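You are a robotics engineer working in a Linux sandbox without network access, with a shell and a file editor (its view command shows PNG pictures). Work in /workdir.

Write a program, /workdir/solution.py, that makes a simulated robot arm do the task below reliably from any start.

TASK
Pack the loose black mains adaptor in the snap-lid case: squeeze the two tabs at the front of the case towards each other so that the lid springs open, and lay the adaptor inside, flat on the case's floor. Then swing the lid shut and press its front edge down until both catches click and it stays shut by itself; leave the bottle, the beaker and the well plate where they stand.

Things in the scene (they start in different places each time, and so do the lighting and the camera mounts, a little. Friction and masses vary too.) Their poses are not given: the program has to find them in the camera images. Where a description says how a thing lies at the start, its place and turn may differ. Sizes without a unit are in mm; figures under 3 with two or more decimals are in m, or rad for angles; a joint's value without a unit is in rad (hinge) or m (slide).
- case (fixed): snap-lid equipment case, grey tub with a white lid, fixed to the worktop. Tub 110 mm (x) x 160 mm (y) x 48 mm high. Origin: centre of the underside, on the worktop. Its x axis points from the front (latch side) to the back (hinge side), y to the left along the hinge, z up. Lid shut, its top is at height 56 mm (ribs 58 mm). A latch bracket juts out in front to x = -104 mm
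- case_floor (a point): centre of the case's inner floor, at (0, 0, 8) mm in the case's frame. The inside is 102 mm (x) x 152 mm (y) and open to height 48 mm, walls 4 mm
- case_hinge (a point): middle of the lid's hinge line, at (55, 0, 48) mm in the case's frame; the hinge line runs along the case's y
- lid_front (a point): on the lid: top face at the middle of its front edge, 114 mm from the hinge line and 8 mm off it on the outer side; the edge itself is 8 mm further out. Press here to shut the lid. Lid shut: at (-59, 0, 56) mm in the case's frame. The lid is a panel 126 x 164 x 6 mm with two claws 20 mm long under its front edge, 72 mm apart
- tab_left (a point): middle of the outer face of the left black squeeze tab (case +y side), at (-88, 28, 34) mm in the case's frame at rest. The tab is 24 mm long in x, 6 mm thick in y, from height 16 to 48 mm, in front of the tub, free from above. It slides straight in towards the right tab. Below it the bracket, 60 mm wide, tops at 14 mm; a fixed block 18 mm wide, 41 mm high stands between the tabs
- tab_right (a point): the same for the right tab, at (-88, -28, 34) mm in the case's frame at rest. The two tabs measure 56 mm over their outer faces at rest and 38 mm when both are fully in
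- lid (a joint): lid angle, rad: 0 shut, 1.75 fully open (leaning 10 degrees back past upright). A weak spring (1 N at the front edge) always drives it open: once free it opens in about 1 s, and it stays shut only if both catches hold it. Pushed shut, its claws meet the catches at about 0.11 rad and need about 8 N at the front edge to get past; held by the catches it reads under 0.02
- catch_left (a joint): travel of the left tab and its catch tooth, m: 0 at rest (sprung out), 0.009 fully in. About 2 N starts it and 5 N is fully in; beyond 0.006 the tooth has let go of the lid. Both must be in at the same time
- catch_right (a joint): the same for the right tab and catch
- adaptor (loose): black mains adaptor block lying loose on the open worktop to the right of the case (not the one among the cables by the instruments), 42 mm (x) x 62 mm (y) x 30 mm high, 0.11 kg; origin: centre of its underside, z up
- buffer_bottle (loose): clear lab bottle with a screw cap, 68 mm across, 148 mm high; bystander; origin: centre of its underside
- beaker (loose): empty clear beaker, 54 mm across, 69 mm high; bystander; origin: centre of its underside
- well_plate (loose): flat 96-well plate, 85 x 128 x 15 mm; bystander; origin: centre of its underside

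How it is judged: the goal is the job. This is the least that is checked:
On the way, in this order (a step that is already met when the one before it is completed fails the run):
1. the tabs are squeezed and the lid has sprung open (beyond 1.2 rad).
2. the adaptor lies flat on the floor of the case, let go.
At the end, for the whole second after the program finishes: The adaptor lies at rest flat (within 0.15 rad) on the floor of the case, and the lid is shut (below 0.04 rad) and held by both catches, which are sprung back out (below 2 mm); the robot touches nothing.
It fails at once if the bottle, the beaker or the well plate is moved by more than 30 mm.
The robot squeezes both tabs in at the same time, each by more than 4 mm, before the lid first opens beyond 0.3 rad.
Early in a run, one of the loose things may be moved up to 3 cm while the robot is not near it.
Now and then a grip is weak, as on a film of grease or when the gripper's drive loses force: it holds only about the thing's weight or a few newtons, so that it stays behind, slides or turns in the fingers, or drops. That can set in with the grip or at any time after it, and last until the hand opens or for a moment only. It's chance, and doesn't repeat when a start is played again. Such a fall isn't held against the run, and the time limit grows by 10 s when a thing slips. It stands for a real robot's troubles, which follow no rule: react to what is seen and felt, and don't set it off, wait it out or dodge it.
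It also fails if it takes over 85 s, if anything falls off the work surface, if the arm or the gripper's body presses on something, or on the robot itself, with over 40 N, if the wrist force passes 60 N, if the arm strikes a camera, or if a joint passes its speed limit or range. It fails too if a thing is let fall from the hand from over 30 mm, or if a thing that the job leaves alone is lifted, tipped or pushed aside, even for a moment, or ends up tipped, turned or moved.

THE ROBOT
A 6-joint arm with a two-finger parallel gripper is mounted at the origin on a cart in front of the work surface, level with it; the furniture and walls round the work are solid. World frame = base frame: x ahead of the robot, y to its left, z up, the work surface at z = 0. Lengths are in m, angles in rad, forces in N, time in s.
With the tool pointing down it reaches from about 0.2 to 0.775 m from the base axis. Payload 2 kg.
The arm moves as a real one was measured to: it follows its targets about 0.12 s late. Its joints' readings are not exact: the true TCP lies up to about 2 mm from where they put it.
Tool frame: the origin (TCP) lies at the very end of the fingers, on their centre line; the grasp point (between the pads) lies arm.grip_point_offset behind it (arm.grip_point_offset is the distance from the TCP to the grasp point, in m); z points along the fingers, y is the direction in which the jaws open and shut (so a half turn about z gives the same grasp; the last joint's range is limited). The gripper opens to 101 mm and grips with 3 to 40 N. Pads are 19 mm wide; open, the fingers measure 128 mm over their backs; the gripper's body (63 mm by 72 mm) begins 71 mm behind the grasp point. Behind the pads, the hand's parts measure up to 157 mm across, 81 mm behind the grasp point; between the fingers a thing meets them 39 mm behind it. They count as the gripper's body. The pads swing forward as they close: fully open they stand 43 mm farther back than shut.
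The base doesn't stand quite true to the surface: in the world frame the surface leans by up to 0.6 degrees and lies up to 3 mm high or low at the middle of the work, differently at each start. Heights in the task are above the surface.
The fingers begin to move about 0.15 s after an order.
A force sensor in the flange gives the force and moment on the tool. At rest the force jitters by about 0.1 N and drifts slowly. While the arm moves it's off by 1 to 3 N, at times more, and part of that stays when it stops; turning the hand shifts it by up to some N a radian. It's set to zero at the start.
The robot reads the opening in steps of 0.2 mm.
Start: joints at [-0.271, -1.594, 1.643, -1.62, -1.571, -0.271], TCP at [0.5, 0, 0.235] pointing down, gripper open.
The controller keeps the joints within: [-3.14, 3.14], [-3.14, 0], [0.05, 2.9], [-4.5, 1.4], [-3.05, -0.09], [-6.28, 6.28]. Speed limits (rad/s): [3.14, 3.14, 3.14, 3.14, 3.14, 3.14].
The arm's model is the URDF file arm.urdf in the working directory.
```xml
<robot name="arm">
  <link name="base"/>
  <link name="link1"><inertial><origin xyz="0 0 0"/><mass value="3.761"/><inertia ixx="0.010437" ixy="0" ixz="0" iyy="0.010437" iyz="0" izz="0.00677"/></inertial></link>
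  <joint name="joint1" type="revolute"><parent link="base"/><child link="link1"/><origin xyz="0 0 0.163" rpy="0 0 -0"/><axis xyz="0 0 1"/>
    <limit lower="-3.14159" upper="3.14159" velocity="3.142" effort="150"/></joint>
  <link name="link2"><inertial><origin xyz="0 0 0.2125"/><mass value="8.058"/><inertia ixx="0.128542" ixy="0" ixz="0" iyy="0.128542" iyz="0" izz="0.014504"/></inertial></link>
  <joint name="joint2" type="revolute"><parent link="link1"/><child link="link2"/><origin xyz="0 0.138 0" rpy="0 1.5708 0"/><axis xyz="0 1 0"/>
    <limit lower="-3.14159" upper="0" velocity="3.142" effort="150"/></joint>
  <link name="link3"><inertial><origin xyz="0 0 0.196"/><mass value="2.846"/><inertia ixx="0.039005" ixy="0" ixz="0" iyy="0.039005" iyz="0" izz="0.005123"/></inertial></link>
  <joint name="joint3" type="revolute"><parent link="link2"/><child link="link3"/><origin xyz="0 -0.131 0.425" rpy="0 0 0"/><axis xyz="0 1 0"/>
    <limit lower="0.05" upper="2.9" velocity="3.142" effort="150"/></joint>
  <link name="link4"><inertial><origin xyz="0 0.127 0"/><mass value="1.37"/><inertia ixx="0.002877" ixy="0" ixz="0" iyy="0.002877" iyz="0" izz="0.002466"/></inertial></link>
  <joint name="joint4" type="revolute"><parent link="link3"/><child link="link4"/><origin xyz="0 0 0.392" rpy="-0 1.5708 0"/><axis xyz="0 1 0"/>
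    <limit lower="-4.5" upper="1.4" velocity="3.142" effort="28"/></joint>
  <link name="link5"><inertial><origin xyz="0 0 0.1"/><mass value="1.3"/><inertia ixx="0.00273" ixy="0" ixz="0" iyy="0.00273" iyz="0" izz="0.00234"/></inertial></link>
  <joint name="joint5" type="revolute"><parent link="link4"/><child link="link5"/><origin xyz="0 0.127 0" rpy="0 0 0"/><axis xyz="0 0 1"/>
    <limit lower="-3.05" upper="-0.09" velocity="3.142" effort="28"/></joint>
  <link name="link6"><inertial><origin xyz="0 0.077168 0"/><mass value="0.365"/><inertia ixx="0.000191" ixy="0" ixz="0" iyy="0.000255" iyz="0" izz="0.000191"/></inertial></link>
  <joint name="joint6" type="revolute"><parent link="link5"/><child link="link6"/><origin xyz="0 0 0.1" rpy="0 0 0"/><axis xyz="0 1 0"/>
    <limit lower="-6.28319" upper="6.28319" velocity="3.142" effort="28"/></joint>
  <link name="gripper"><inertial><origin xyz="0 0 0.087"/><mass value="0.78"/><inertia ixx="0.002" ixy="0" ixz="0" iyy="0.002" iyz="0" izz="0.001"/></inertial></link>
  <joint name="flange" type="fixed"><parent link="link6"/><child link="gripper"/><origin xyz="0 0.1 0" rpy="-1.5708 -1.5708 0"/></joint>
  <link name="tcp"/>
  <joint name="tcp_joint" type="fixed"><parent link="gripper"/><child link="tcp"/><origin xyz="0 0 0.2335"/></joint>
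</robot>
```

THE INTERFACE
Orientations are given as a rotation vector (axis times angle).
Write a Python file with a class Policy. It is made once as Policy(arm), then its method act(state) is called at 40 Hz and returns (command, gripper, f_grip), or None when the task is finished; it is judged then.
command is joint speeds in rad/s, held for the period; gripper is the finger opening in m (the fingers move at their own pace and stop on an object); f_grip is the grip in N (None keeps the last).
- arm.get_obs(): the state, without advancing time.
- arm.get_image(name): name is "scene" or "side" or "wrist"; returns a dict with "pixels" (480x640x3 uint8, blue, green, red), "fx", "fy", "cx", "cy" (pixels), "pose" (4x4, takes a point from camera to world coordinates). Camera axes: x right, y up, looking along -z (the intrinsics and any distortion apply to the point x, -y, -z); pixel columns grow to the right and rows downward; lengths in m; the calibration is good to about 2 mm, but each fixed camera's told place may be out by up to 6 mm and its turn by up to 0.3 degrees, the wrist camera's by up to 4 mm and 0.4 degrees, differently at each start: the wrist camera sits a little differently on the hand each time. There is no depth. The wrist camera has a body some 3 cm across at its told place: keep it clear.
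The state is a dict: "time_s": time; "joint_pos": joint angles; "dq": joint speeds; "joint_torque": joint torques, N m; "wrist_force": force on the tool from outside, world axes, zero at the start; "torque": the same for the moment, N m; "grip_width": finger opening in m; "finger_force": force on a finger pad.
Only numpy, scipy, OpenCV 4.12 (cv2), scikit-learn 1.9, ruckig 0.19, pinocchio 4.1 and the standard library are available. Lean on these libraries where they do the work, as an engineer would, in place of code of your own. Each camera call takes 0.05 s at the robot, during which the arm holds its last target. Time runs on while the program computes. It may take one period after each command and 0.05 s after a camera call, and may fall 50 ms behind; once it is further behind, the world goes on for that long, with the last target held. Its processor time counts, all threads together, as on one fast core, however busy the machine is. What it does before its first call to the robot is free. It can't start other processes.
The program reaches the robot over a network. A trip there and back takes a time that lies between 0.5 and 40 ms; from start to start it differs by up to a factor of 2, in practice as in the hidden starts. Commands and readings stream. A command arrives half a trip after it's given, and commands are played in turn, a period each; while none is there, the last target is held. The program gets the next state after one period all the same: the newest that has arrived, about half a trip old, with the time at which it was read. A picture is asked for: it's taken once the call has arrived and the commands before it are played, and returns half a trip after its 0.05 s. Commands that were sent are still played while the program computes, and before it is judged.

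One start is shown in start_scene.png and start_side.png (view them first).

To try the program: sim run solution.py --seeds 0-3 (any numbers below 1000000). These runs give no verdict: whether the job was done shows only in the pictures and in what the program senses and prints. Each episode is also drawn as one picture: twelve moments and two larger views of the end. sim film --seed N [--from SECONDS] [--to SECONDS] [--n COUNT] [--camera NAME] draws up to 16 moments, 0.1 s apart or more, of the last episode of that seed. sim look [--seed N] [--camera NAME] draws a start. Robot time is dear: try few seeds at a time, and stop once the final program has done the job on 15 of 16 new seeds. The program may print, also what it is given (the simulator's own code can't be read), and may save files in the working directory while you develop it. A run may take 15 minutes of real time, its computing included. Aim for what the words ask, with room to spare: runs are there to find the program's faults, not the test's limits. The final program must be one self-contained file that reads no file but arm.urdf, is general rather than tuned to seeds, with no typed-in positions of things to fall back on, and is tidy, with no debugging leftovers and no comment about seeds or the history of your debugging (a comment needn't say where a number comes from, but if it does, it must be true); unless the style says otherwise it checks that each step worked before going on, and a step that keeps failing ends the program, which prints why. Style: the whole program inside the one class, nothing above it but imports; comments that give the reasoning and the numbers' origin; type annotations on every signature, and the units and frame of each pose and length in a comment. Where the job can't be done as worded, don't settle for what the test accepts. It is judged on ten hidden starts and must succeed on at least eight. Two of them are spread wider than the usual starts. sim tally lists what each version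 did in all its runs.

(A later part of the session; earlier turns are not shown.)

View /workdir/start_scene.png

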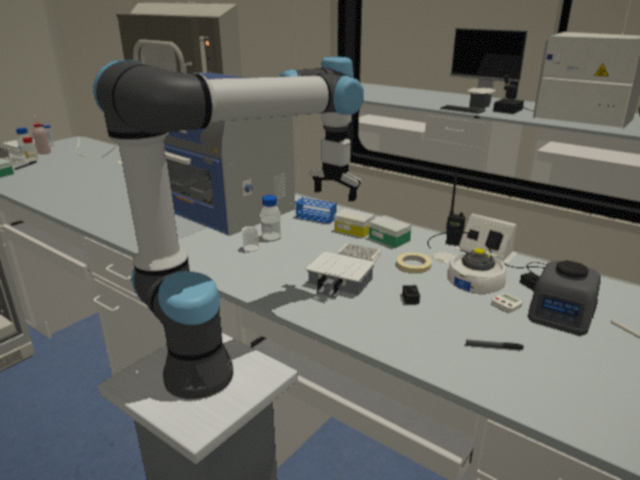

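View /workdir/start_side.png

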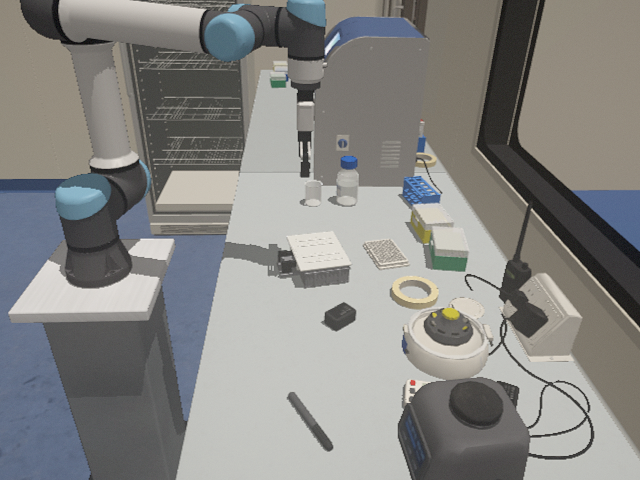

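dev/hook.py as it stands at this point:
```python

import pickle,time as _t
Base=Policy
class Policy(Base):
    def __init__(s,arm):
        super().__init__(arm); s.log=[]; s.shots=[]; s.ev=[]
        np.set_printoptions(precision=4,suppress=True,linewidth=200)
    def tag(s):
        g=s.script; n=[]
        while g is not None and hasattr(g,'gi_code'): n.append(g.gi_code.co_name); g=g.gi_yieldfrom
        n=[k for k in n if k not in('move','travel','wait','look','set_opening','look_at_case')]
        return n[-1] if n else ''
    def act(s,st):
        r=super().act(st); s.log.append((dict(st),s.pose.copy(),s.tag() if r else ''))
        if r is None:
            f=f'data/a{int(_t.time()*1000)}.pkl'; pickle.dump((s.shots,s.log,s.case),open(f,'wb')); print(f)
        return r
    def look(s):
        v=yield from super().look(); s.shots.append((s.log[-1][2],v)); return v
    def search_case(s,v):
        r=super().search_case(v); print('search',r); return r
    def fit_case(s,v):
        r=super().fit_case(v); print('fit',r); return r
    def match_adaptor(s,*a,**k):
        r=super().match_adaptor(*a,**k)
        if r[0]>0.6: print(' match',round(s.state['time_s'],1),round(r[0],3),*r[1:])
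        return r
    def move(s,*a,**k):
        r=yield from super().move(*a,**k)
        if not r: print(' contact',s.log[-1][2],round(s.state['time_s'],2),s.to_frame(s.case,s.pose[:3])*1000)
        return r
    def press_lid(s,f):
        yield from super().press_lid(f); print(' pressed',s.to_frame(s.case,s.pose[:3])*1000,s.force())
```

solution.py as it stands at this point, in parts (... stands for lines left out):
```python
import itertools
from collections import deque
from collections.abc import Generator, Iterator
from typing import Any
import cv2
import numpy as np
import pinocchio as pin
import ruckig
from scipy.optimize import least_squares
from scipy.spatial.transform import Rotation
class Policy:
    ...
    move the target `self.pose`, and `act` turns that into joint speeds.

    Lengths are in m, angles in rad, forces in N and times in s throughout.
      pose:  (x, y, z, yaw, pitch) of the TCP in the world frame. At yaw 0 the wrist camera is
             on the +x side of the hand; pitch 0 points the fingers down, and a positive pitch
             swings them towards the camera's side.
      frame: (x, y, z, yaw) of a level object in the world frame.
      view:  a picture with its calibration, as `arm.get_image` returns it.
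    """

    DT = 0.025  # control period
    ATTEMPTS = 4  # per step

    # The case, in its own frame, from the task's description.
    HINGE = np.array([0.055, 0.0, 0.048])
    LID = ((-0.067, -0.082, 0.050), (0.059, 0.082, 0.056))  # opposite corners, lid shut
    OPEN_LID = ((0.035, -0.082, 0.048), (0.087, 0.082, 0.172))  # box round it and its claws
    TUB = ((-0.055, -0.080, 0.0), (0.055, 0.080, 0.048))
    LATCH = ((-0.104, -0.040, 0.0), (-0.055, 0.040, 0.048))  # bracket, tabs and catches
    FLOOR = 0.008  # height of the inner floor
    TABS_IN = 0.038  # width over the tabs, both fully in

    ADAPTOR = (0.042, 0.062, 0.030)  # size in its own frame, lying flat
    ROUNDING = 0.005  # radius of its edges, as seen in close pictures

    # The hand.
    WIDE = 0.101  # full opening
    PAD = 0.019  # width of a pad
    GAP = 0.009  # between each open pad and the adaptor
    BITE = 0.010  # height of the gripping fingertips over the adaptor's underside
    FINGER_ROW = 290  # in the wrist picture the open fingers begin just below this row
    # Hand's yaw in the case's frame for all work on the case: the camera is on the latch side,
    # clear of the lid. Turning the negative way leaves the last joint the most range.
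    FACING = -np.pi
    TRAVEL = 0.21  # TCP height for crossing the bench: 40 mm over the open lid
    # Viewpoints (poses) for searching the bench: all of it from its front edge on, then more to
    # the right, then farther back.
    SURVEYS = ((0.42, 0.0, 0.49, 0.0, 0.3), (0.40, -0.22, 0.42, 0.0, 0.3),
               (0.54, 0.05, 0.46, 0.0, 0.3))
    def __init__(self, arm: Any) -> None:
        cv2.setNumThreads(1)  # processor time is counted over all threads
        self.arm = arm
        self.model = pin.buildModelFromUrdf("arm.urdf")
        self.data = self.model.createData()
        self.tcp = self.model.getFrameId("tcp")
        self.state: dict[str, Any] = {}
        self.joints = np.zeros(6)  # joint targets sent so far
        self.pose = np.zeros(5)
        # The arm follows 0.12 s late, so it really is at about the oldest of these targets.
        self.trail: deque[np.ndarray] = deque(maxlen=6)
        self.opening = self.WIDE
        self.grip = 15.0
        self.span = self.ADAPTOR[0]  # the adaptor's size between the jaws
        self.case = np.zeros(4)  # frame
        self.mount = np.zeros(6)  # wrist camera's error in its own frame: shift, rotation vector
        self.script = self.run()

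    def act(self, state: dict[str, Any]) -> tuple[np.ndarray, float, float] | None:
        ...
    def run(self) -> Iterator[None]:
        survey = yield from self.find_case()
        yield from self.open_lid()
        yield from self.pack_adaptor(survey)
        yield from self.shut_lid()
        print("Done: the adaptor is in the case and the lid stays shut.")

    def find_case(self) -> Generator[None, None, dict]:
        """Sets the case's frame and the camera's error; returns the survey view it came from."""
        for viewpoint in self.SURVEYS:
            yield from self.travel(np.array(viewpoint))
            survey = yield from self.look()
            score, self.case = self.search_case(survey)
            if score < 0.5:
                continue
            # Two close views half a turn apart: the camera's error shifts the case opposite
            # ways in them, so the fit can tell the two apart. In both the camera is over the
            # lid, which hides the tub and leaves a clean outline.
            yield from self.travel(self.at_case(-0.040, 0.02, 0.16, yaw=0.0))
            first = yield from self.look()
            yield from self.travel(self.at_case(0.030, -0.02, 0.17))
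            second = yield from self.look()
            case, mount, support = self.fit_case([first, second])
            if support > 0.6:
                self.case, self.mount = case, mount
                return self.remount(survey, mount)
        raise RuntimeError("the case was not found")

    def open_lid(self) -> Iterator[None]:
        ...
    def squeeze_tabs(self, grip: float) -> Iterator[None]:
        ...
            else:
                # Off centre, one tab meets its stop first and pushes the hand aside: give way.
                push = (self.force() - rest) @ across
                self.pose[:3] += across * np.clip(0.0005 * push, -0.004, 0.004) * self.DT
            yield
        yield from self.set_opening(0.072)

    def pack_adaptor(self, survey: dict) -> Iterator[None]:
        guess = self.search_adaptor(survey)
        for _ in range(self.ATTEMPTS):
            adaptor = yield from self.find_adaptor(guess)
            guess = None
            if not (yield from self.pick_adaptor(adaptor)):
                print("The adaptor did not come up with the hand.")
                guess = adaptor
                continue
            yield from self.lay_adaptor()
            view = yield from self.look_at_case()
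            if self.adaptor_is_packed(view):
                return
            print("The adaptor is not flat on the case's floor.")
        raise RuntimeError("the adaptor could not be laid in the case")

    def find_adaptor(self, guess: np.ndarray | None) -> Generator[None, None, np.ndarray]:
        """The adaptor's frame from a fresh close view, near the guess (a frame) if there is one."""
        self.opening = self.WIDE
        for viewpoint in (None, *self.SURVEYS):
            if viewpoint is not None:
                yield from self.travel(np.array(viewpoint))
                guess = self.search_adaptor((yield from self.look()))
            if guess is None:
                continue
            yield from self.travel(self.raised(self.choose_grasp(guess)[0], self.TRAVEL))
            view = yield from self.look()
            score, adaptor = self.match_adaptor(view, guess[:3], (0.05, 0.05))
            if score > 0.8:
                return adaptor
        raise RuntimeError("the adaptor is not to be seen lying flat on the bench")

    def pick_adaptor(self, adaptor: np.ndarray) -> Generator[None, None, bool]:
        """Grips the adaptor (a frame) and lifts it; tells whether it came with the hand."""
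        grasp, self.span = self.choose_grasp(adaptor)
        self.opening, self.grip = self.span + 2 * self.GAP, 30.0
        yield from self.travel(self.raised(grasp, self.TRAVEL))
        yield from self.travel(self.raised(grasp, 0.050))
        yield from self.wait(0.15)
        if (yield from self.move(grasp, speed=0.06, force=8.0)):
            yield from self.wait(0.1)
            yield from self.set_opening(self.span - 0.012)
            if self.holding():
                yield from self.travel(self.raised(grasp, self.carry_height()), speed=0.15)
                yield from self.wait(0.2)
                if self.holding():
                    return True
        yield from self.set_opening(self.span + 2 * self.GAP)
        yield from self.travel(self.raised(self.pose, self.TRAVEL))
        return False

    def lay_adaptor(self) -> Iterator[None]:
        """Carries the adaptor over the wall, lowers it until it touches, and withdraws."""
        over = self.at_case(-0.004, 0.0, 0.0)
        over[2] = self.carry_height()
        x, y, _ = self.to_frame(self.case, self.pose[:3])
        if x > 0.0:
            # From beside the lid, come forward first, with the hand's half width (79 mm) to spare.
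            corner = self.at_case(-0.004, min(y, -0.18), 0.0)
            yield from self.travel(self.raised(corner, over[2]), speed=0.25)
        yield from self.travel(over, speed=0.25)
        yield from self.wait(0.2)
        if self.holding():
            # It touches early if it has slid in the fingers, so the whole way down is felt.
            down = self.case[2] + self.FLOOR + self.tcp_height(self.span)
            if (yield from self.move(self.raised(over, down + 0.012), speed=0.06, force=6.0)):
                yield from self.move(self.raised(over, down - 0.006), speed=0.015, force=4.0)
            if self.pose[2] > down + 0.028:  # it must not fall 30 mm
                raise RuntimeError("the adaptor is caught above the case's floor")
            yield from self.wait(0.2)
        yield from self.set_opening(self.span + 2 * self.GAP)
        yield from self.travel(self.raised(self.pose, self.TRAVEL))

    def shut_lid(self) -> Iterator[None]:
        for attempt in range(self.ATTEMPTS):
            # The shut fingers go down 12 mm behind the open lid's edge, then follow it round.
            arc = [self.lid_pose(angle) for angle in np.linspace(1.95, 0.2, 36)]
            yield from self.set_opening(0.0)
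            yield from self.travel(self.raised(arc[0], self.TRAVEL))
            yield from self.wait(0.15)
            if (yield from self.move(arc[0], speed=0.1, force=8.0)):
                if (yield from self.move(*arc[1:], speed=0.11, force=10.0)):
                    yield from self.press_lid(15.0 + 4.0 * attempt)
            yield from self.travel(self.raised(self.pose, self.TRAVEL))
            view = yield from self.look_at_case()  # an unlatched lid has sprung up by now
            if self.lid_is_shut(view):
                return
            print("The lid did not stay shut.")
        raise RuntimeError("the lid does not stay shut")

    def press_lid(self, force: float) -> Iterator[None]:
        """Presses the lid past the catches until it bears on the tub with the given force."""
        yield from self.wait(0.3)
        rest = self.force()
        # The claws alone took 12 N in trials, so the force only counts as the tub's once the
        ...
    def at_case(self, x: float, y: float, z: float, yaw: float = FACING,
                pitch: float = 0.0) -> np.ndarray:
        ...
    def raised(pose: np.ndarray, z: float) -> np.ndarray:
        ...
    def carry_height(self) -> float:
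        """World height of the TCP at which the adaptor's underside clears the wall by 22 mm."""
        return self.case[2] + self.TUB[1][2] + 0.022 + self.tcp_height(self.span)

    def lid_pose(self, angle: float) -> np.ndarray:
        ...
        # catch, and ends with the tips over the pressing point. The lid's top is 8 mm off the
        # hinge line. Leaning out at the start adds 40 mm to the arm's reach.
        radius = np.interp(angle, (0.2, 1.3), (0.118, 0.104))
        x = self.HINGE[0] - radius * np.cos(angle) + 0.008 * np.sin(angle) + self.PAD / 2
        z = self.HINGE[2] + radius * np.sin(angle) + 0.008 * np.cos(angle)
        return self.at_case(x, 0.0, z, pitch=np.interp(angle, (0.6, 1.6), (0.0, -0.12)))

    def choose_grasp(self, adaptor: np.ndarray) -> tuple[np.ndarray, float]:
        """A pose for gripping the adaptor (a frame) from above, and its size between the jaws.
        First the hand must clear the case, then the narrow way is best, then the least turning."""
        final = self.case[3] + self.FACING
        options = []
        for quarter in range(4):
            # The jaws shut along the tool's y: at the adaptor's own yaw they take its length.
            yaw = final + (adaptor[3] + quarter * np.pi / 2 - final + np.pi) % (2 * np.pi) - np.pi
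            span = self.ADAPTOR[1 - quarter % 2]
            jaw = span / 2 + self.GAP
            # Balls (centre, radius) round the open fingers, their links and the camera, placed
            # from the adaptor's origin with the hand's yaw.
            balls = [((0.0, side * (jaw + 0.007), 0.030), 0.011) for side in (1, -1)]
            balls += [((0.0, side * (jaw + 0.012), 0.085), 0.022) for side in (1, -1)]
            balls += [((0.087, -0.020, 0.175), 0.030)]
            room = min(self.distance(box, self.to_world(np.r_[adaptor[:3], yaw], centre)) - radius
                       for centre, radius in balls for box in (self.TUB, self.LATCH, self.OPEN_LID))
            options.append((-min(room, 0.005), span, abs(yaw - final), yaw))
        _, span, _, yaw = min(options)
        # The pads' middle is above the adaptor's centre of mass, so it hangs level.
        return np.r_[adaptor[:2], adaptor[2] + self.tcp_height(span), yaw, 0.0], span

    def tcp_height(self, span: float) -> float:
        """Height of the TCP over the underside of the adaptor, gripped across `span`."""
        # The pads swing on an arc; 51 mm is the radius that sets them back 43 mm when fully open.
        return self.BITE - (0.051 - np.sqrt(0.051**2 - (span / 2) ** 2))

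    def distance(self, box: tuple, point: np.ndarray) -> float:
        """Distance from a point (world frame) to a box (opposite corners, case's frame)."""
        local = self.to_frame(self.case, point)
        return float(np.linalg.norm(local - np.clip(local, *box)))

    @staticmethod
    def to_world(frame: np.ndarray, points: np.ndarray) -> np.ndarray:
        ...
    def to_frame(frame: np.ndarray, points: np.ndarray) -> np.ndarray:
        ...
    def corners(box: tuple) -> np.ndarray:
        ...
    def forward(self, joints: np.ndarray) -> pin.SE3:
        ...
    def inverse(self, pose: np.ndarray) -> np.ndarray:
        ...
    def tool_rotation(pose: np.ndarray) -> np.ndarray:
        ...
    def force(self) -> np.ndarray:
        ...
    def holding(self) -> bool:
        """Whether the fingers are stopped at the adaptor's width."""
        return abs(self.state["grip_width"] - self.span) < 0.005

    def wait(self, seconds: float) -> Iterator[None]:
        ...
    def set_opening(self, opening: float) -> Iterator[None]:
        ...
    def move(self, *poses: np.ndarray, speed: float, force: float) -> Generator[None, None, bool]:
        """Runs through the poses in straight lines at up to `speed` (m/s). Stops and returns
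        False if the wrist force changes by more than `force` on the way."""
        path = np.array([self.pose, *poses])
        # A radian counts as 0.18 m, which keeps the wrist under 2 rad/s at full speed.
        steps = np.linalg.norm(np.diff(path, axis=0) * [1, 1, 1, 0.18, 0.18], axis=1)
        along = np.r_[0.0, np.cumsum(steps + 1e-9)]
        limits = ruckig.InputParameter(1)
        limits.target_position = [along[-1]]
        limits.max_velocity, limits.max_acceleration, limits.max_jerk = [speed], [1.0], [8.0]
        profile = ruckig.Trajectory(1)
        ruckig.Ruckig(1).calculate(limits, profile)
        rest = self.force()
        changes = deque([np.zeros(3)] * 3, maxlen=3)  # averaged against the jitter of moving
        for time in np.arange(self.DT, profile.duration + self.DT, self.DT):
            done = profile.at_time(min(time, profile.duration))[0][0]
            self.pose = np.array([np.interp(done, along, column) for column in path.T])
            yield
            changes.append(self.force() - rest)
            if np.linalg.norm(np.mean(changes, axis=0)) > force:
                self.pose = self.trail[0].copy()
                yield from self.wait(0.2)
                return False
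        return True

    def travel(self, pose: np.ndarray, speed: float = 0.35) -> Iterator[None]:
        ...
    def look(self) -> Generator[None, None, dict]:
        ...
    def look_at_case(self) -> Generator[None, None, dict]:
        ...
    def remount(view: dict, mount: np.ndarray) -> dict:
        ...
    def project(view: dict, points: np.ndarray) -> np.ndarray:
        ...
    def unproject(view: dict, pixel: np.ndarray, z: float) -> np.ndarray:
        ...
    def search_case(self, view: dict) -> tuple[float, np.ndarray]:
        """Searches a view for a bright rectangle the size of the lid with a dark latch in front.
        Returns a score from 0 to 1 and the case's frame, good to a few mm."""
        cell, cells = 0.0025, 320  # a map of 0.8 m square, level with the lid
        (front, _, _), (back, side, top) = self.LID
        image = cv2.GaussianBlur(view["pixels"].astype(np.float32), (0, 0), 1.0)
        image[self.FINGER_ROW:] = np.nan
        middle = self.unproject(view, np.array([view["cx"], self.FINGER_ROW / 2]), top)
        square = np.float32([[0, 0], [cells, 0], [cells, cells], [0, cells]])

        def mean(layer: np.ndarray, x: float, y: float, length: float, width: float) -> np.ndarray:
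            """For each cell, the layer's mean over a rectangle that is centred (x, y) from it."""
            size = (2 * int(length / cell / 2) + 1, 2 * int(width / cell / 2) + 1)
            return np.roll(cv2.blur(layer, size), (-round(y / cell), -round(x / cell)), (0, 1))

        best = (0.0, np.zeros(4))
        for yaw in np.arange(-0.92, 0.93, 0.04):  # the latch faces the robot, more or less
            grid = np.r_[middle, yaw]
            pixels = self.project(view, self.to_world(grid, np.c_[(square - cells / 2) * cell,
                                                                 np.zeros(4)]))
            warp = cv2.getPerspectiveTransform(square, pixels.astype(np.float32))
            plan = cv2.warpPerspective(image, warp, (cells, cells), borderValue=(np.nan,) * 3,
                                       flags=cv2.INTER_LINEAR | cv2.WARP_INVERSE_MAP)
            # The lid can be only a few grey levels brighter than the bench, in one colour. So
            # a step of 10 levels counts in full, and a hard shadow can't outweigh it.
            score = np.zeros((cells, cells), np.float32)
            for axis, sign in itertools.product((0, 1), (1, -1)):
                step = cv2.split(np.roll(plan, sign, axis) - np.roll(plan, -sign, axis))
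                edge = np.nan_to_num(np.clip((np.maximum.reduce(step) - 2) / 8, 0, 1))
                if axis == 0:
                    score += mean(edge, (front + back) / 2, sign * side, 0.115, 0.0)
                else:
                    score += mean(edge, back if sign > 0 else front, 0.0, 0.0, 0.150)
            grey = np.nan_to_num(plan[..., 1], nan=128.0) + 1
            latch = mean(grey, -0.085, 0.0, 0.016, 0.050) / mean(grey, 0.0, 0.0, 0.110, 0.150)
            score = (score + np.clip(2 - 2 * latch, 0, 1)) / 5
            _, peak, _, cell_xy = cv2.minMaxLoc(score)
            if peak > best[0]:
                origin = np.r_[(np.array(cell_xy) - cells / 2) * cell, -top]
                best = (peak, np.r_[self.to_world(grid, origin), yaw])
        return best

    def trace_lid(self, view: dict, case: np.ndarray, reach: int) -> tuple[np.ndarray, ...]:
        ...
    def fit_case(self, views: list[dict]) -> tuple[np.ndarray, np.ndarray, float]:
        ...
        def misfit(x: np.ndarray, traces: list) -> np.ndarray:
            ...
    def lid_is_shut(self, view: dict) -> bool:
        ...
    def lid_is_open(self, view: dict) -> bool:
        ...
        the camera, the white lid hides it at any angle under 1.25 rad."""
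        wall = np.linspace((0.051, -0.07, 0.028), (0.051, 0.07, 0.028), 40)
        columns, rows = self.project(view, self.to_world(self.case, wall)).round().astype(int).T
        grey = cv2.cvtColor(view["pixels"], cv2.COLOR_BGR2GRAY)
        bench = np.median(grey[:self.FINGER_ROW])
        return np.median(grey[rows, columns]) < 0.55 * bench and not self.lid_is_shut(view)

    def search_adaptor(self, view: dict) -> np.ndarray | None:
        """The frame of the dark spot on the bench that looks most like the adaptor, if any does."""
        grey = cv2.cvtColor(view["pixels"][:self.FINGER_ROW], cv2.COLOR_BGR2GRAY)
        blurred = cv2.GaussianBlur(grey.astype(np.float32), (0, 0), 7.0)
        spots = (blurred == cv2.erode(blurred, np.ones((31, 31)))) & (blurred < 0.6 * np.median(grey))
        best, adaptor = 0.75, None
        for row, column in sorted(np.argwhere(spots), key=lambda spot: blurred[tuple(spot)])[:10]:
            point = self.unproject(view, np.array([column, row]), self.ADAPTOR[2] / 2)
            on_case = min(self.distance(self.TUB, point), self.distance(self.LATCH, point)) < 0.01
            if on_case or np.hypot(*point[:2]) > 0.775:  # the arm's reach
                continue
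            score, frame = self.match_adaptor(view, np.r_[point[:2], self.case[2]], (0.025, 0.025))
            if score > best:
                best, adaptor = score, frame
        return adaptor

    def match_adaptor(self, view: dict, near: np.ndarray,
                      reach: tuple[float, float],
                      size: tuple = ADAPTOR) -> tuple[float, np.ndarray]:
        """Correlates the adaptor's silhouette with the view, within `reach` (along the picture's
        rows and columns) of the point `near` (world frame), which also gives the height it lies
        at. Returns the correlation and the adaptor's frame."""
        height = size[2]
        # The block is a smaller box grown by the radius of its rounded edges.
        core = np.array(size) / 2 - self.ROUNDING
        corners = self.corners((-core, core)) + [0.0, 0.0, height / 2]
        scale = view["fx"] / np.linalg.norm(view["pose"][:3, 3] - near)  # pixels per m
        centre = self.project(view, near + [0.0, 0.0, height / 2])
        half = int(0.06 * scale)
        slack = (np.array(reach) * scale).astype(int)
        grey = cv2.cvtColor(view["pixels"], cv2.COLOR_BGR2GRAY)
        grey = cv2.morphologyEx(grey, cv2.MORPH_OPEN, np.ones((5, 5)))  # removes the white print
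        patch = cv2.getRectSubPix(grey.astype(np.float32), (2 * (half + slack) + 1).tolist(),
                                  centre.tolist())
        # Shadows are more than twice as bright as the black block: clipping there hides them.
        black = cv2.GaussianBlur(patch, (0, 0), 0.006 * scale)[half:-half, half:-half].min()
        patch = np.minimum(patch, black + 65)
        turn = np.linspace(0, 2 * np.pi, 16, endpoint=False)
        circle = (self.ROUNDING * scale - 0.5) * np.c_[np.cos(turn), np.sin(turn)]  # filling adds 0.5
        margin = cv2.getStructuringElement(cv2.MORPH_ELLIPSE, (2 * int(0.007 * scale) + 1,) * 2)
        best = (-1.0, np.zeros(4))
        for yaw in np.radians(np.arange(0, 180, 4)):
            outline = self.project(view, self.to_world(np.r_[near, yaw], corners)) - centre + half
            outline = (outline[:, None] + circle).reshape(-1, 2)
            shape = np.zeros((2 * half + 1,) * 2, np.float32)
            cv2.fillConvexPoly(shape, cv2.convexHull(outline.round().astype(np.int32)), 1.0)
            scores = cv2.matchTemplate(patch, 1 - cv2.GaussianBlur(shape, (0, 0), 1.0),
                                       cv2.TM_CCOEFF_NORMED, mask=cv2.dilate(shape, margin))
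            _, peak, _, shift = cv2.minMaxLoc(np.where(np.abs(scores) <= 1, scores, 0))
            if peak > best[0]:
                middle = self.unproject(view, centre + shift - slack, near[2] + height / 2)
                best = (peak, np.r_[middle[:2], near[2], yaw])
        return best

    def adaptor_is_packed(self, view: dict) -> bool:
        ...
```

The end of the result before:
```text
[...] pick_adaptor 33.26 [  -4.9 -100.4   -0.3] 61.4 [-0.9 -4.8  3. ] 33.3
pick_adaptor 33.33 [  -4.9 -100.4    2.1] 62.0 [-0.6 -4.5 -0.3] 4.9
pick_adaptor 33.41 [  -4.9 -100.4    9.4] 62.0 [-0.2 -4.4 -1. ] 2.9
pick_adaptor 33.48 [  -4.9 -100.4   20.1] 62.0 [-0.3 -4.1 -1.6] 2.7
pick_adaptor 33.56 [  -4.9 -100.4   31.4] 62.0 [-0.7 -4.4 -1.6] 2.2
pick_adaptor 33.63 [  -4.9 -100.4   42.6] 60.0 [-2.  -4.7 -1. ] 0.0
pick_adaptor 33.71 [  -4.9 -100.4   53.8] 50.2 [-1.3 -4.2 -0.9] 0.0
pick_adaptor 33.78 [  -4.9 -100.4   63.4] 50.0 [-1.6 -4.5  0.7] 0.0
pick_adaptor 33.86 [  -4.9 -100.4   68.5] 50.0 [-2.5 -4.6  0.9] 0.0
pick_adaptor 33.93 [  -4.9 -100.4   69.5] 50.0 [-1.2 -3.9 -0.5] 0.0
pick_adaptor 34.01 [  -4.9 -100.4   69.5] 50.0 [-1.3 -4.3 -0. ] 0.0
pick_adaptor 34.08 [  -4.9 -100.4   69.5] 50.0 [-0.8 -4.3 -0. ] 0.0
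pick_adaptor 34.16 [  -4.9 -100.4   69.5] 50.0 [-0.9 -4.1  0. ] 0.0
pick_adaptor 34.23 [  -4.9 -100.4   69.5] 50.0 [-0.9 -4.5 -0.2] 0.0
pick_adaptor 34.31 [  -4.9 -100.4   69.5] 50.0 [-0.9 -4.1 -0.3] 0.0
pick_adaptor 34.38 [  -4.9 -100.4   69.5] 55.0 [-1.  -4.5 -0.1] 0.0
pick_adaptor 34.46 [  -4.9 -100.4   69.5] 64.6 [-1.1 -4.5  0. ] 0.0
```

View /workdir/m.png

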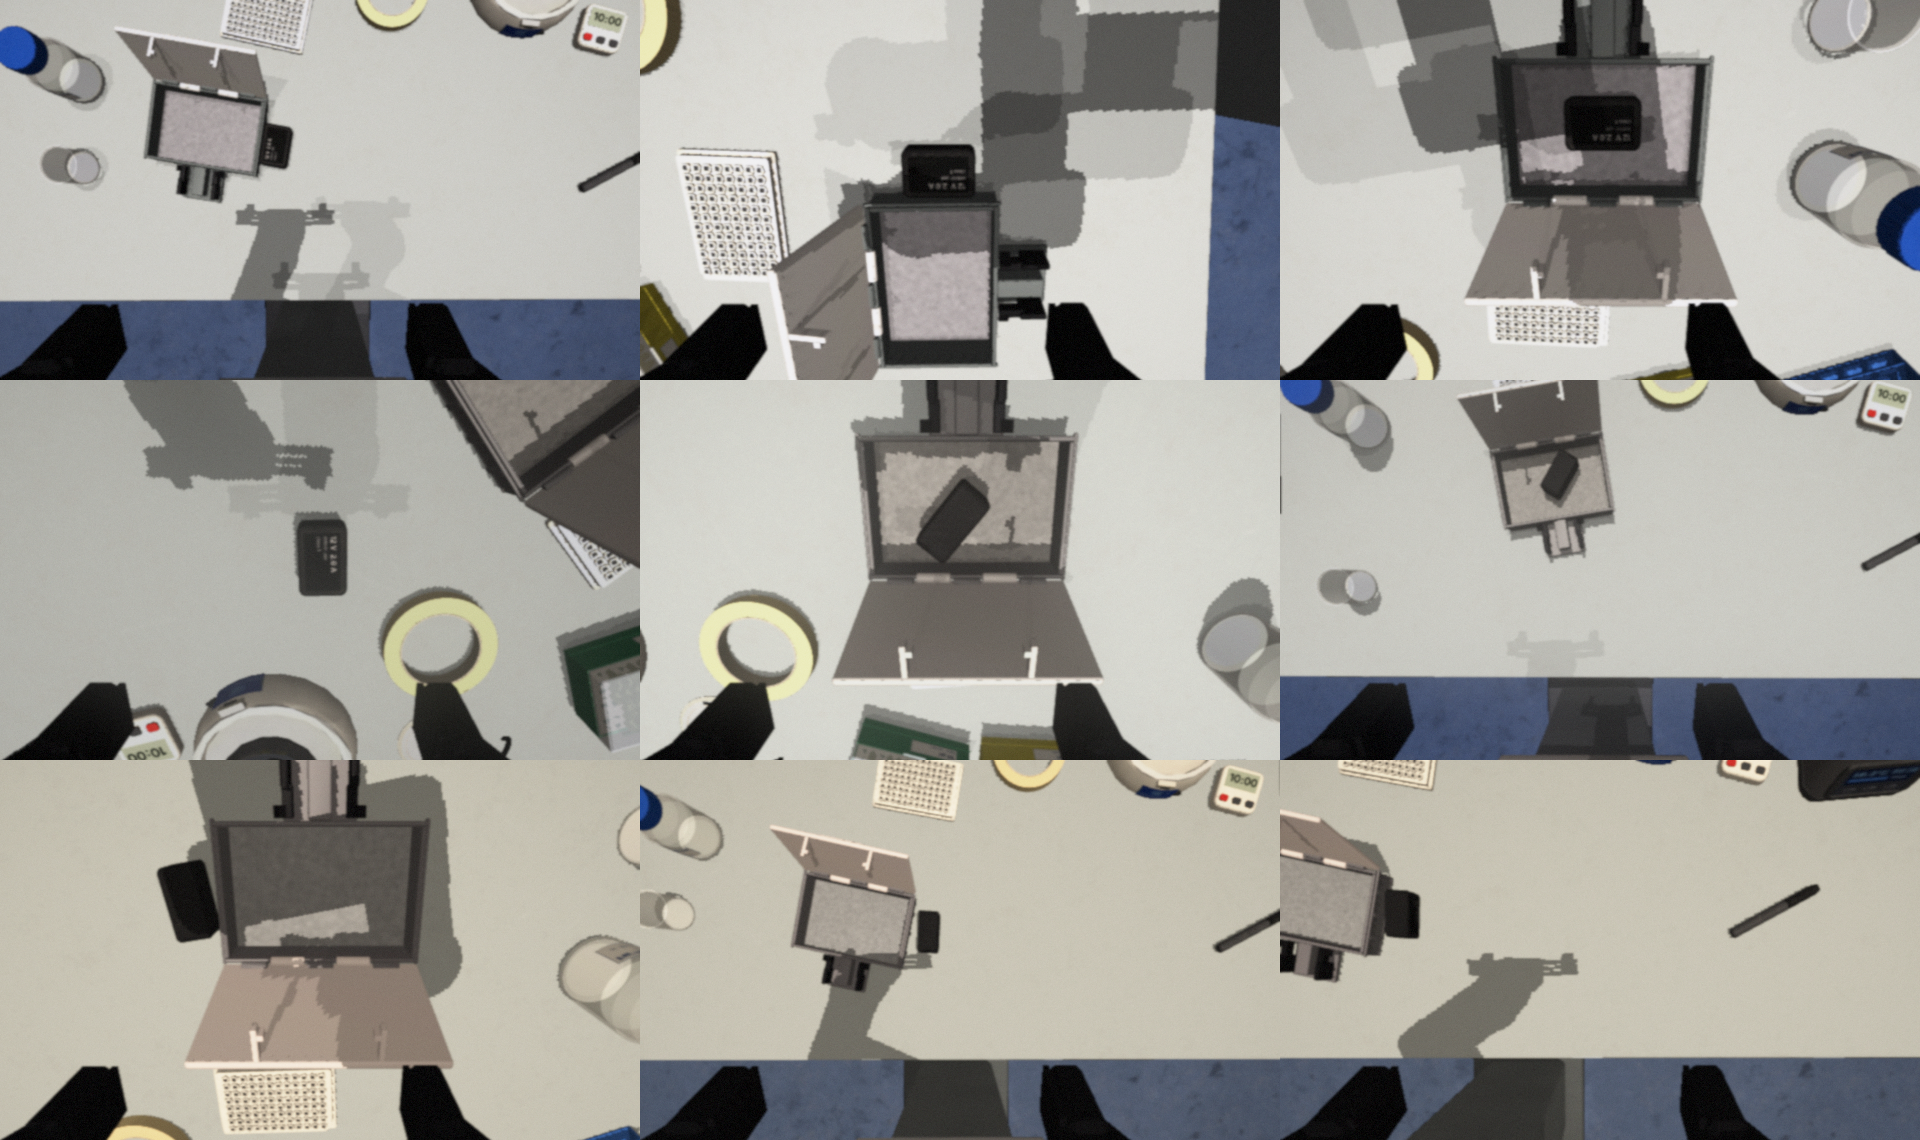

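```bash
cd /workdir; cp solution.py dev/sol_v2.py; python3 - <<'E'
s=open('solution.py').read()
def rep(a,b):
    global s
    assert s.count(a)==1,a
    s=s.replace(a,b)
def between(a,b,new):
    global s
    i=s.index(a);j=s.index(b,i) if b else len(s);s=s[:i]+new+s[j:]
rep('''      view:  a picture''','''      block: the adaptor as seen: (frame of its underside's centre, its size along that frame).
      view:  a picture''')
rep("ATTEMPTS = 4","ATTEMPTS = 5")
between("    TUB = (","    LATCH =",'''    TUB = ((-0.055, -0.080, 0.0), (0.055, 0.080, 0.048))
    WALLS = (((-0.055, -0.080, 0.0), (-0.051, 0.080, 0.048)),
             ((0.051, -0.080, 0.0), (0.055, 0.080, 0.048)),
             ((-0.055, -0.080, 0.0), (0.055, -0.076, 0.048)),
             ((-0.055, 0.076, 0.0), (0.055, 0.080, 0.048)))
''')
between("    ADAPTOR = (","    ROUNDING",'''    # The adaptor's size (x, y, z) lying flat, and on its side or end, as it may be after a fall.
    FLAT = (0.042, 0.062, 0.030)
    STANCES = (FLAT, (0.030, 0.062, 0.042), (0.030, 0.042, 0.062))
    THIN = FLAT[2]
''')
between("    BITE =","    FINGER_ROW",'''    BITE = 0.020  # how far the gripping fingertips reach below the adaptor's top
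''')
between("        self.span = self.ADAPTOR","        self.case =",'''        self.held = self.FLAT  # the gripped adaptor's size in the tool's x, y and z
''')
between("    def pack_adaptor","    def shut_lid",'''    def pack_adaptor(self, survey: dict) -> Iterator[None]:
        guess, inside = self.search_adaptor(survey), None
        for _ in range(self.ATTEMPTS):
            block = inside or (yield from self.find_adaptor(guess))
            if (yield from self.pick_adaptor(block)):
                yield from self.lay_adaptor()
                guess = None
            else:
                print("The grip on the adaptor failed.")
                if not inside:
                    guess = block
                    continue
            inside = self.adaptor_in_case((yield from self.look_at_case()))
            if inside and inside[1] == self.FLAT:
                return
            print("The adaptor is not flat." if inside else "The adaptor is not in the case.")
        raise RuntimeError("the adaptor could not be laid flat in the case")

    def find_adaptor(self, guess: tuple | None) -> Generator[None, None, tuple]:
        """The block on the bench, from a fresh close view: it may have moved since the guess
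        (a block) was made. Without a guess, or if it isn't near it, the bench is searched."""
        self.opening = self.WIDE
        for viewpoint in (None, *self.SURVEYS):
            if viewpoint is not None:
                yield from self.travel(np.array(viewpoint))
                guess = self.search_adaptor((yield from self.look()))
            if guess is None:
                continue
            yield from self.travel(self.raised(self.choose_grasp(guess)[0], self.TRAVEL))
            score, block = self.identify_adaptor((yield from self.look()), guess[0][:3], 0.05)
            if score > 0.78:
                return block
        raise RuntimeError("the adaptor is not to be seen on the bench")

    def pick_adaptor(self, block: tuple) -> Generator[None, None, bool]:
        """Grips the block and lifts it to the carrying height; tells whether it is firmly held."""
        grasp, self.held = self.choose_grasp(block)
        self.opening, self.grip = self.held[1] + 2 * self.GAP, 30.0
        yield from self.travel(self.raised(grasp, self.TRAVEL))
        yield from self.travel(self.raised(grasp, self.case[2] + 0.065))  # just over the walls
        yield from self.wait(0.15)
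        if (yield from self.move(grasp, speed=0.06, force=8.0)):
            yield from self.wait(0.1)
            yield from self.set_opening(self.held[1] - 0.012)
            lifted = self.raised(grasp, self.carry_height())
            if (yield from self.move(lifted, speed=0.15, force=15.0, firm=True)):
                yield from self.wait(0.15)
                if self.holding_firmly():
                    return True
            if self.holding():  # but weakly: put it back, for a fresh grip
                yield from self.move(grasp, speed=0.05, force=5.0)
                yield from self.wait(0.15)
        yield from self.let_go()
        return False

    def lay_adaptor(self) -> Iterator[None]:
        """Carries the adaptor over the wall, lowers it until it touches, and lets go."""
        over = self.raised(self.at_case(0.0, 0.0, 0.0), self.carry_height())
        x, y, _ = self.to_frame(self.case, self.pose[:3])
        if x > 0.0 and y < self.TUB[0][1]:
            # From beside the lid, come forward first, with the hand's half width (79 mm) to spare.
            corner = self.at_case(0.0, min(y, -0.18), 0.0)
            yield from self.travel(self.raised(corner, over[2]), speed=0.25)
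        yield from self.travel(over, speed=0.25)
        if self.held[0] == self.THIN:
            # It stands on a side or end. Tilted past its balance (0.62 rad on a side), it
            # settles on its broad face when let go.
            over = self.raised(self.at_case(0.010, 0.0, 0.0, pitch=-0.75), over[2])
        elif self.held[1] == self.THIN:
            # It stands too, but this grip can't tip it: turn it to where the other grip fits.
            over[3] += np.pi / 2
        yield from self.travel(over, speed=0.25)
        yield from self.wait(0.2)
        if self.holding():
            # Its lowest edge should touch at `down`, or sooner if it has slid in the fingers.
            down = (self.case[2] + self.FLOOR + self.tcp_height(self.held) * np.cos(over[4])
                    - self.held[0] / 2 * np.sin(over[4]))
            if (yield from self.move(self.raised(over, down + 0.012), speed=0.06, force=6.0)):
                yield from self.move(self.raised(over, down - 0.006), speed=0.015, force=4.0)
            if self.holding() and self.pose[2] > down + 0.028:  # too high to let go
                raise RuntimeError("the adaptor is caught above the case's floor")
            yield from self.wait(0.2)
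        yield from self.let_go()

    def let_go(self) -> Iterator[None]:
        """Opens the fingers just clear of the adaptor and rises."""
        yield from self.set_opening(self.held[1] + 2 * self.GAP)
        yield from self.travel(self.raised(self.pose, self.TRAVEL))

''')
rep("self.tcp_height(self.span)\n\n    def lid_pose","self.tcp_height(self.held)\n\n    def lid_pose")
between("    def choose_grasp","    def distance",'''    def choose_grasp(self, block: tuple) -> tuple[np.ndarray, tuple]:
        """A pose for gripping the block from above, and the block's size in the tool's axes.
        First the hand must clear the case; then a standing block is best gripped so that it can
        be tipped flat, and a flat one the narrow way; then the least turning wins."""
        frame, (x, y, z) = block
        final = self.case[3] + self.FACING
        options = []
        for quarter in range(4):
            yaw = final + (frame[3] + quarter * np.pi / 2 - final + np.pi) % (2 * np.pi) - np.pi
            held = (y, x, z) if quarter % 2 else (x, y, z)
            jaw = held[1] / 2 + self.GAP
            # Balls (centre, radius) round the open fingers, their links and the camera, placed
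            # from the block's origin with the hand's yaw.
            balls = [((0.0, side * (jaw + 0.007), 0.030), 0.011) for side in (1, -1)]
            balls += [((0.0, side * (jaw + 0.012), 0.085), 0.022) for side in (1, -1)]
            balls += [((0.087, -0.020, 0.175), 0.030)]
            room = min(self.distance(box, self.to_world(np.r_[frame[:3], yaw], centre)) - radius
                       for centre, radius in balls
                       for box in (*self.WALLS, self.LATCH, self.OPEN_LID))
            rank = (-min(room, 0.004), held[1] == self.THIN, held[1], abs(yaw - final))
            options.append((rank, yaw, held))
        _, yaw, held = min(options)
        # The pads' middle is above the adaptor's centre of mass, so it hangs level.
        return np.r_[frame[:2], frame[2] + self.tcp_height(held), yaw, 0.0], held

    def tcp_height(self, held: tuple) -> float:
        """Height of the TCP over the underside of a gripped block of this size (tool's axes)."""
        # The pads swing on an arc; 51 mm is the radius that sets them back 43 mm when fully open.
        return held[2] - self.BITE - (0.051 - np.sqrt(0.051**2 - (held[1] / 2) ** 2))

''')
rep('''- self.span) < 0.005
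''','''- self.held[1]) < 0.005

    def holding_firmly(self) -> bool:
        """Whether they also press with at least half of the force that was ordered."""
        return self.holding() and self.state["finger_force"] > self.grip / 2
''')
between("    def move(","        path = np.array",'''    def move(self, *poses: np.ndarray, speed: float, force: float,
             firm: bool = False) -> Generator[None, None, bool]:
        """Runs through the poses in straight lines at up to `speed` (m/s). Stops and returns
        False if the wrist force changes by more than `force` or, with `firm`, the grip fails."""
''')
rep('''            if np.linalg.norm(np.mean(changes, axis=0)) > force:
''','''            touched = np.linalg.norm(np.mean(changes, axis=0)) > force
            if touched or (firm and not self.holding_firmly()):
''')
between("    def search_adaptor","        height = size[2]",'''    def search_adaptor(self, view: dict) -> tuple | None:
        """The block that best explains one of the view's dark spots on the bench, if any does."""
        grey = cv2.cvtColor(view["pixels"][:self.FINGER_ROW], cv2.COLOR_BGR2GRAY)
        blurred = cv2.GaussianBlur(grey.astype(np.float32), (0, 0), 7.0)
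        spots = np.argwhere((blurred == cv2.erode(blurred, np.ones((31, 31))))
                            & (blurred < 0.6 * np.median(grey)))
        best, found = 0.75, None
        for row, column in sorted(spots, key=lambda spot: blurred[tuple(spot)])[:10]:
            point = self.unproject(view, np.array([column, row]), self.THIN / 2)
            on_case = min(self.distance(self.TUB, point), self.distance(self.LATCH, point)) < 0.005
            if on_case or np.hypot(*point[:2]) > 0.775:  # the arm's reach
                continue
            score, block = self.identify_adaptor(view, np.r_[point[:2], self.case[2]], 0.025)
            if score > best:
                best, found = score, block
        return found

    def adaptor_in_case(self, view: dict) -> tuple | None:
        """The block on the case's floor, if it is there."""
        # Above a flat adaptor's top the dark walls are painted out, so that they don't merge
        # with it if it lies against one.
        top = self.FLOOR + self.THIN
        inside = self.corners(((-0.051, -0.076, top), (0.051, 0.076, top)))
        outline = self.project(view, self.to_world(self.case, inside)).round().astype(np.int32)
        keep = cv2.fillConvexPoly(np.zeros_like(view["pixels"]), cv2.convexHull(outline), (1, 1, 1))
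        view = {**view, "pixels": np.where(keep, view["pixels"], np.uint8(255))}
        score, block = self.identify_adaptor(view, self.at_case(0.0, 0.0, self.FLOOR)[:3], 0.06)
        return block if score > 0.75 else None

    def identify_adaptor(self, view: dict, near: np.ndarray, reach: float) -> tuple[float, tuple]:
        """The best match over the ways the adaptor can rest: its correlation and its block."""
        return max((self.match_adaptor(view, near, reach, size) for size in self.STANCES),
                   key=lambda match: match[0])

    def match_adaptor(self, view: dict, near: np.ndarray, reach: float,
                      size: tuple) -> tuple[float, tuple]:
        """Correlates the silhouette of a block of the given size with the view, within `reach`
        of the point `near` (world frame), which also gives the height that it rests at. Returns
        the best correlation and the block."""
''')
rep("slack = (np.array(reach) * scale).astype(int)","slack = int(reach * scale)")
rep('''(2 * (half + slack) + 1).tolist(),
                                  centre.tolist())''','''(2 * (half + slack) + 1,) * 2,
                                  centre.tolist())''')
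rep("# Shadows are more than twice as bright as the black block: clipping there hides them.","# Clipping a little above the block's black hides most of the shadows round it.")
rep("        best = (-1.0, np.zeros(4))\n","        best, frame = -1.0, np.zeros(4)\n")
between('''            if peak > best[0]:
                middle = self.unproject(view, centre''',None,'''            if peak > best:
                middle = self.unproject(view, centre + shift - slack, near[2] + height / 2)
                best, frame = peak, np.r_[middle[:2], near[2], yaw]
        return best, (frame, size)
''')
open('solution.py','w').write(s)
h=open('dev/hook.py').read()
h=h.replace("def match_adaptor","def identify_adaptor").replace("super().match_adaptor","super().identify_adaptor").replace("r[0]>0.6","r[0]>0.7").replace("*r[1:])","*r[1])").replace("'look_at_case')","'look_at_case','let_go')")
open('dev/hook.py','w').write(h)
E
cat > dev/t4.py <<'E'
import sys,pickle,glob,cv2,numpy as np,time
exec(open('solution.py').read())
np.set_printoptions(precision=3,suppress=True,linewidth=200)
class P(Policy):
    def match_adaptor(s,*a):
        r=super().match_adaptor(*a); s.sc.append(round(r[0],2)); return r
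p=P(None)
for f in sorted(glob.glob('data/a*'))[int(sys.argv[1]):]:
    sh,log,p.case=pickle.load(open(f,'rb')); print(f)
    for i,(t,v) in enumerate(sh):
        p.sc=[]; t0=time.time()
        if t=='find_adaptor' or i==0:
            g=p.search_adaptor(v); p.sc=sorted([p.sc[k:k+3] for k in range(0,len(p.sc),3)],key=max)[::-1][:2]
        elif t in('pack_adaptor','open_lid'): g=p.adaptor_in_case(v)
        elif t!='shut_lid': continue
        extra=''
        if t in('open_lid','shut_lid'):
            pts,_,_,fo=p.trace_lid(v,p.case,3); fr=np.isclose(pts[:,0],p.LID[0][0])
            wall=np.linspace((0.051,-0.07,0.028),(0.051,0.07,0.028),40); c,r=p.project(v,p.to_world(p.case,wall)).round().astype(int).T
            gr=cv2.cvtColor(v['pixels'],6); extra=f'outline {fo.mean():.2f} front {fo[fr].mean():.2f} wall {np.median(gr[r,c])/np.median(gr[:290]):.2f}'
        print('  ',t,p.sc,g and t!='shut_lid' and g[1],extra,round(time.time()-t0,1))
E
python3 dev/t4.py 1
```

```text
data/a1799217792151.pkl
   find_case [[0.94, 0.7, 0.79], [0.72, 0.67, 0.65]] (0.042, 0.062, 0.03)  4.7
   open_lid [0.4, 0.35, 0.42] None outline 0.03 front 0.00 wall 0.24 1.8
   find_adaptor [[0.92, 0.7, 0.74], [0.5, 0.55, 0.53]] (0.042, 0.062, 0.03)  6.5
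   pack_adaptor [0.91, 0.71, 0.75] (0.042, 0.062, 0.03)  2.0
   shut_lid [] False outline 0.98 front 1.00 wall 1.34 0.0
data/a1799217806674.pkl
   find_case [[0.96, 0.84, 0.73], [0.51, 0.6, 0.62]] (0.042, 0.062, 0.03)  2.3
   open_lid [0.66, 0.65, 0.58] None outline 0.14 front 0.08 wall 0.32 1.8
   find_adaptor [[0.97, 0.72, 0.76], [0.5, 0.68, 0.66]] (0.042, 0.062, 0.03)  10.0
   pack_adaptor [0.93, 0.75, 0.73] (0.042, 0.062, 0.03)  1.8
   shut_lid [] False outline 0.96 front 1.00 wall 1.22 0.0
data/a1799218310852.pkl
   find_case [[0.55, 0.55, 0.55], [0.47, 0.44, 0.39]] None  2.2
   open_lid [0.48, 0.48, 0.48] None outline 0.04 front 0.00 wall 0.16 2.3
   find_adaptor [[0.73, 0.61, 0.58], [0.66, 0.55, 0.53]] None  2.1
   find_adaptor [[0.66, 0.59, 0.59], [0.63, 0.62, 0.59]] None  3.5
   find_adaptor [[0.75, 0.7, 0.71], [0.61, 0.68, 0.7]] None  2.0
data/a1799218365772.pkl
   find_case [[0.95, 0.77, 0.78], [0.52, 0.55, 0.61]] (0.042, 0.062, 0.03)  3.3
   open_lid [0.72, 0.69, 0.62] None outline 0.01 front 0.03 wall 0.30 1.8
   find_adaptor [[0.96, 0.72, 0.73], [0.51, 0.63, 0.5]] (0.042, 0.062, 0.03)  11.9
   pack_adaptor [0.91, 0.76, 0.71] (0.042, 0.062, 0.03)  2.6
   shut_lid [] False outline 0.89 front 1.00 wall 0.71 0.0
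data/a1799218366274.pkl
   find_case [[0.95, 0.71, 0.67], [0.62, 0.63, 0.51]] (0.042, 0.062, 0.03)  4.5
   open_lid [0.66, 0.63, 0.58] None outline 0.07 front 0.05 wall 0.31 1.7
   find_adaptor [[0.98, 0.74, 0.76], [0.5, 0.51, 0.45]] (0.042, 0.062, 0.03)  7.5
   pack_adaptor [0.89, 0.7, 0.69] (0.042, 0.062, 0.03)  1.7
   shut_lid [] False outline 0.98 front 1.00 wall 1.28 0.0
data/a1799218371757.pkl
   find_case [[0.94, 0.71, 0.75], [0.6, 0.61, 0.53]] (0.042, 0.062, 0.03)  2.7
   open_lid [0.6, 0.6, 0.69] None outline 0.03 front 0.08 wall 0.32 2.2
   find_adaptor [[0.93, 0.71, 0.74], [0.42, 0.53, 0.35]] (0.042, 0.062, 0.03)  7.5
   pack_adaptor [0.93, 0.71, 0.72] (0.042, 0.062, 0.03)  1.8
   shut_lid [] False outline 1.00 front 1.00 wall 1.21 0.0
data/a1799218417113.pkl
   find_case [[0.91, 0.84, 0.7], [0.63, 0.62, 0.55]] (0.042, 0.062, 0.03)  2.5
   open_lid [0.56, 0.54, 0.57] None outline 0.07 front 0.03 wall 0.18 1.7
   find_adaptor [[0.9, 0.67, 0.79], [0.51, 0.53, 0.53]] (0.042, 0.062, 0.03)  8.8
   pack_adaptor [0.96, 0.73, 0.77] (0.042, 0.062, 0.03)  1.5
   shut_lid [] False outline 0.94 front 0.95 wall 0.72 0.0
data/a1799218496741.pkl
   find_case [[0.92, 0.72, 0.74], [0.65, 0.68, 0.57]] (0.042, 0.062, 0.03)  3.4
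   open_lid [0.37, 0.37, 0.34] None outline 0.11 front 0.11 wall 0.23 1.7
   find_adaptor [[0.96, 0.75, 0.73], [0.47, 0.48, 0.38]] (0.042, 0.062, 0.03)  6.2
   find_adaptor [[0.95, 0.75, 0.74], [0.57, 0.63, 0.67]] (0.042, 0.062, 0.03)  4.5
   pack_adaptor [0.89, 0.72, 0.75] (0.042, 0.062, 0.03)  2.2
   shut_lid [] False outline 0.97 front 0.95 wall 1.23 0.0
data/a1799218786938.pkl
   find_case [[0.88, 0.76, 0.79], [0.57, 0.61, 0.59]] (0.042, 0.062, 0.03)  4.2
   open_lid [0.48, 0.48, 0.48] None outline 0.05 front 0.00 wall 0.17 2.5
   find_adaptor [[0.9, 0.7, 0.73], [0.53, 0.55, 0.57]] (0.042, 0.062, 0.03)  11.3
   pack_adaptor [0.48, 0.49, 0.48] None  1.8
   find_adaptor [[0.86, 0.75, 0.75], [0.53, 0.48, 0.53]] (0.042, 0.062, 0.03)  3.0
   find_adaptor [[0.89, 0.66, 0.75], [0.58, 0.67, 0.62]] (0.042, 0.062, 0.03)  5.9
   pack_adaptor [0.92, 0.73, 0.73] (0.042, 0.062, 0.03)  1.7
   shut_lid [] False outline 0.94 front 1.00 wall 0.83 0.0
data/a1799218992925.pkl
   find_case [[0.91, 0.77, 0.8], [0.57, 0.63, 0.66]] (0.042, 0.062, 0.03)  1.9
   open_lid [0.59, 0.58, 0.53] None outline 0.00 front 0.00 wall 0.17 2.0
   find_adaptor [[0.94, 0.7, 0.75], [0.66, 0.72, 0.62]] (0.042, 0.062, 0.03)  7.6
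   pack_adaptor [0.59, 0.58, 0.53] None  2.2
   find_adaptor [[0.92, 0.7, 0.74], [0.57, 0.63, 0.66]] (0.042, 0.062, 0.03)  4.2
   find_adaptor [[0.82, 0.68, 0.68], [0.56, 0.61, 0.55]] (0.042, 0.062, 0.03)  8.2
   find_adaptor [[0.82, 0.67, 0.68], [0.74, 0.78, 0.69]] (0.042, 0.062, 0.03)  6.8
   pack_adaptor [0.96, 0.78, 0.69] (0.042, 0.062, 0.03)  1.8
   shut_lid [] False outline 0.77 front 0.71 wall 0.88 0.0
data/a1799219121077.pkl
   find_case [[0.94, 0.78, 0.76], [0.33, 0.38, 0.32]] (0.042, 0.062, 0.03)  1.3
   open_lid [0.41, 0.51, 0.43] None outline 0.00 front 0.00 wall 0.27 2.5
   find_adaptor [[0.95, 0.75, 0.77], [0.49, 0.67, 0.72]] (0.042, 0.062, 0.03)  4.2
   pack_adaptor [0.67, 0.89, 0.79] (0.03, 0.062, 0.042)  1.7
   find_adaptor [[0.49, 0.46, 0.48], [0.33, 0.38, 0.32]] None  0.9
   find_adaptor [[0.33, 0.46, 0.46], [0.34, 0.37, 0.3]] None  0.9
   find_adaptor [[0.54, 0.59, 0.61]] None  0.5
data/a1799219263089.pkl
   find_case [[0.93, 0.83, 0.79], [0.31, 0.52, 0.48]] (0.042, 0.062, 0.03)  2.1
   open_lid [0.58, 0.58, 0.56] None outline 0.01 front 0.00 wall 0.29 1.7
   find_adaptor [[0.95, 0.73, 0.66], [0.63, 0.65, 0.53]] (0.042, 0.062, 0.03)  10.7
   pack_adaptor [0.58, 0.58, 0.56] None  1.8
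   find_adaptor [[0.74, 0.97, 0.78], [0.32, 0.52, 0.49]] (0.03, 0.062, 0.042)  1.9
   find_adaptor [[0.85, 0.87, 0.65], [0.69, 0.77, 0.77]] (0.03, 0.062, 0.042)  2.7
   find_adaptor [[0.75, 0.96, 0.69], [0.5, 0.58, 0.57]] (0.03, 0.062, 0.042)  5.5
   find_adaptor [[0.74, 0.98, 0.84]] (0.03, 0.062, 0.042)  0.6
```

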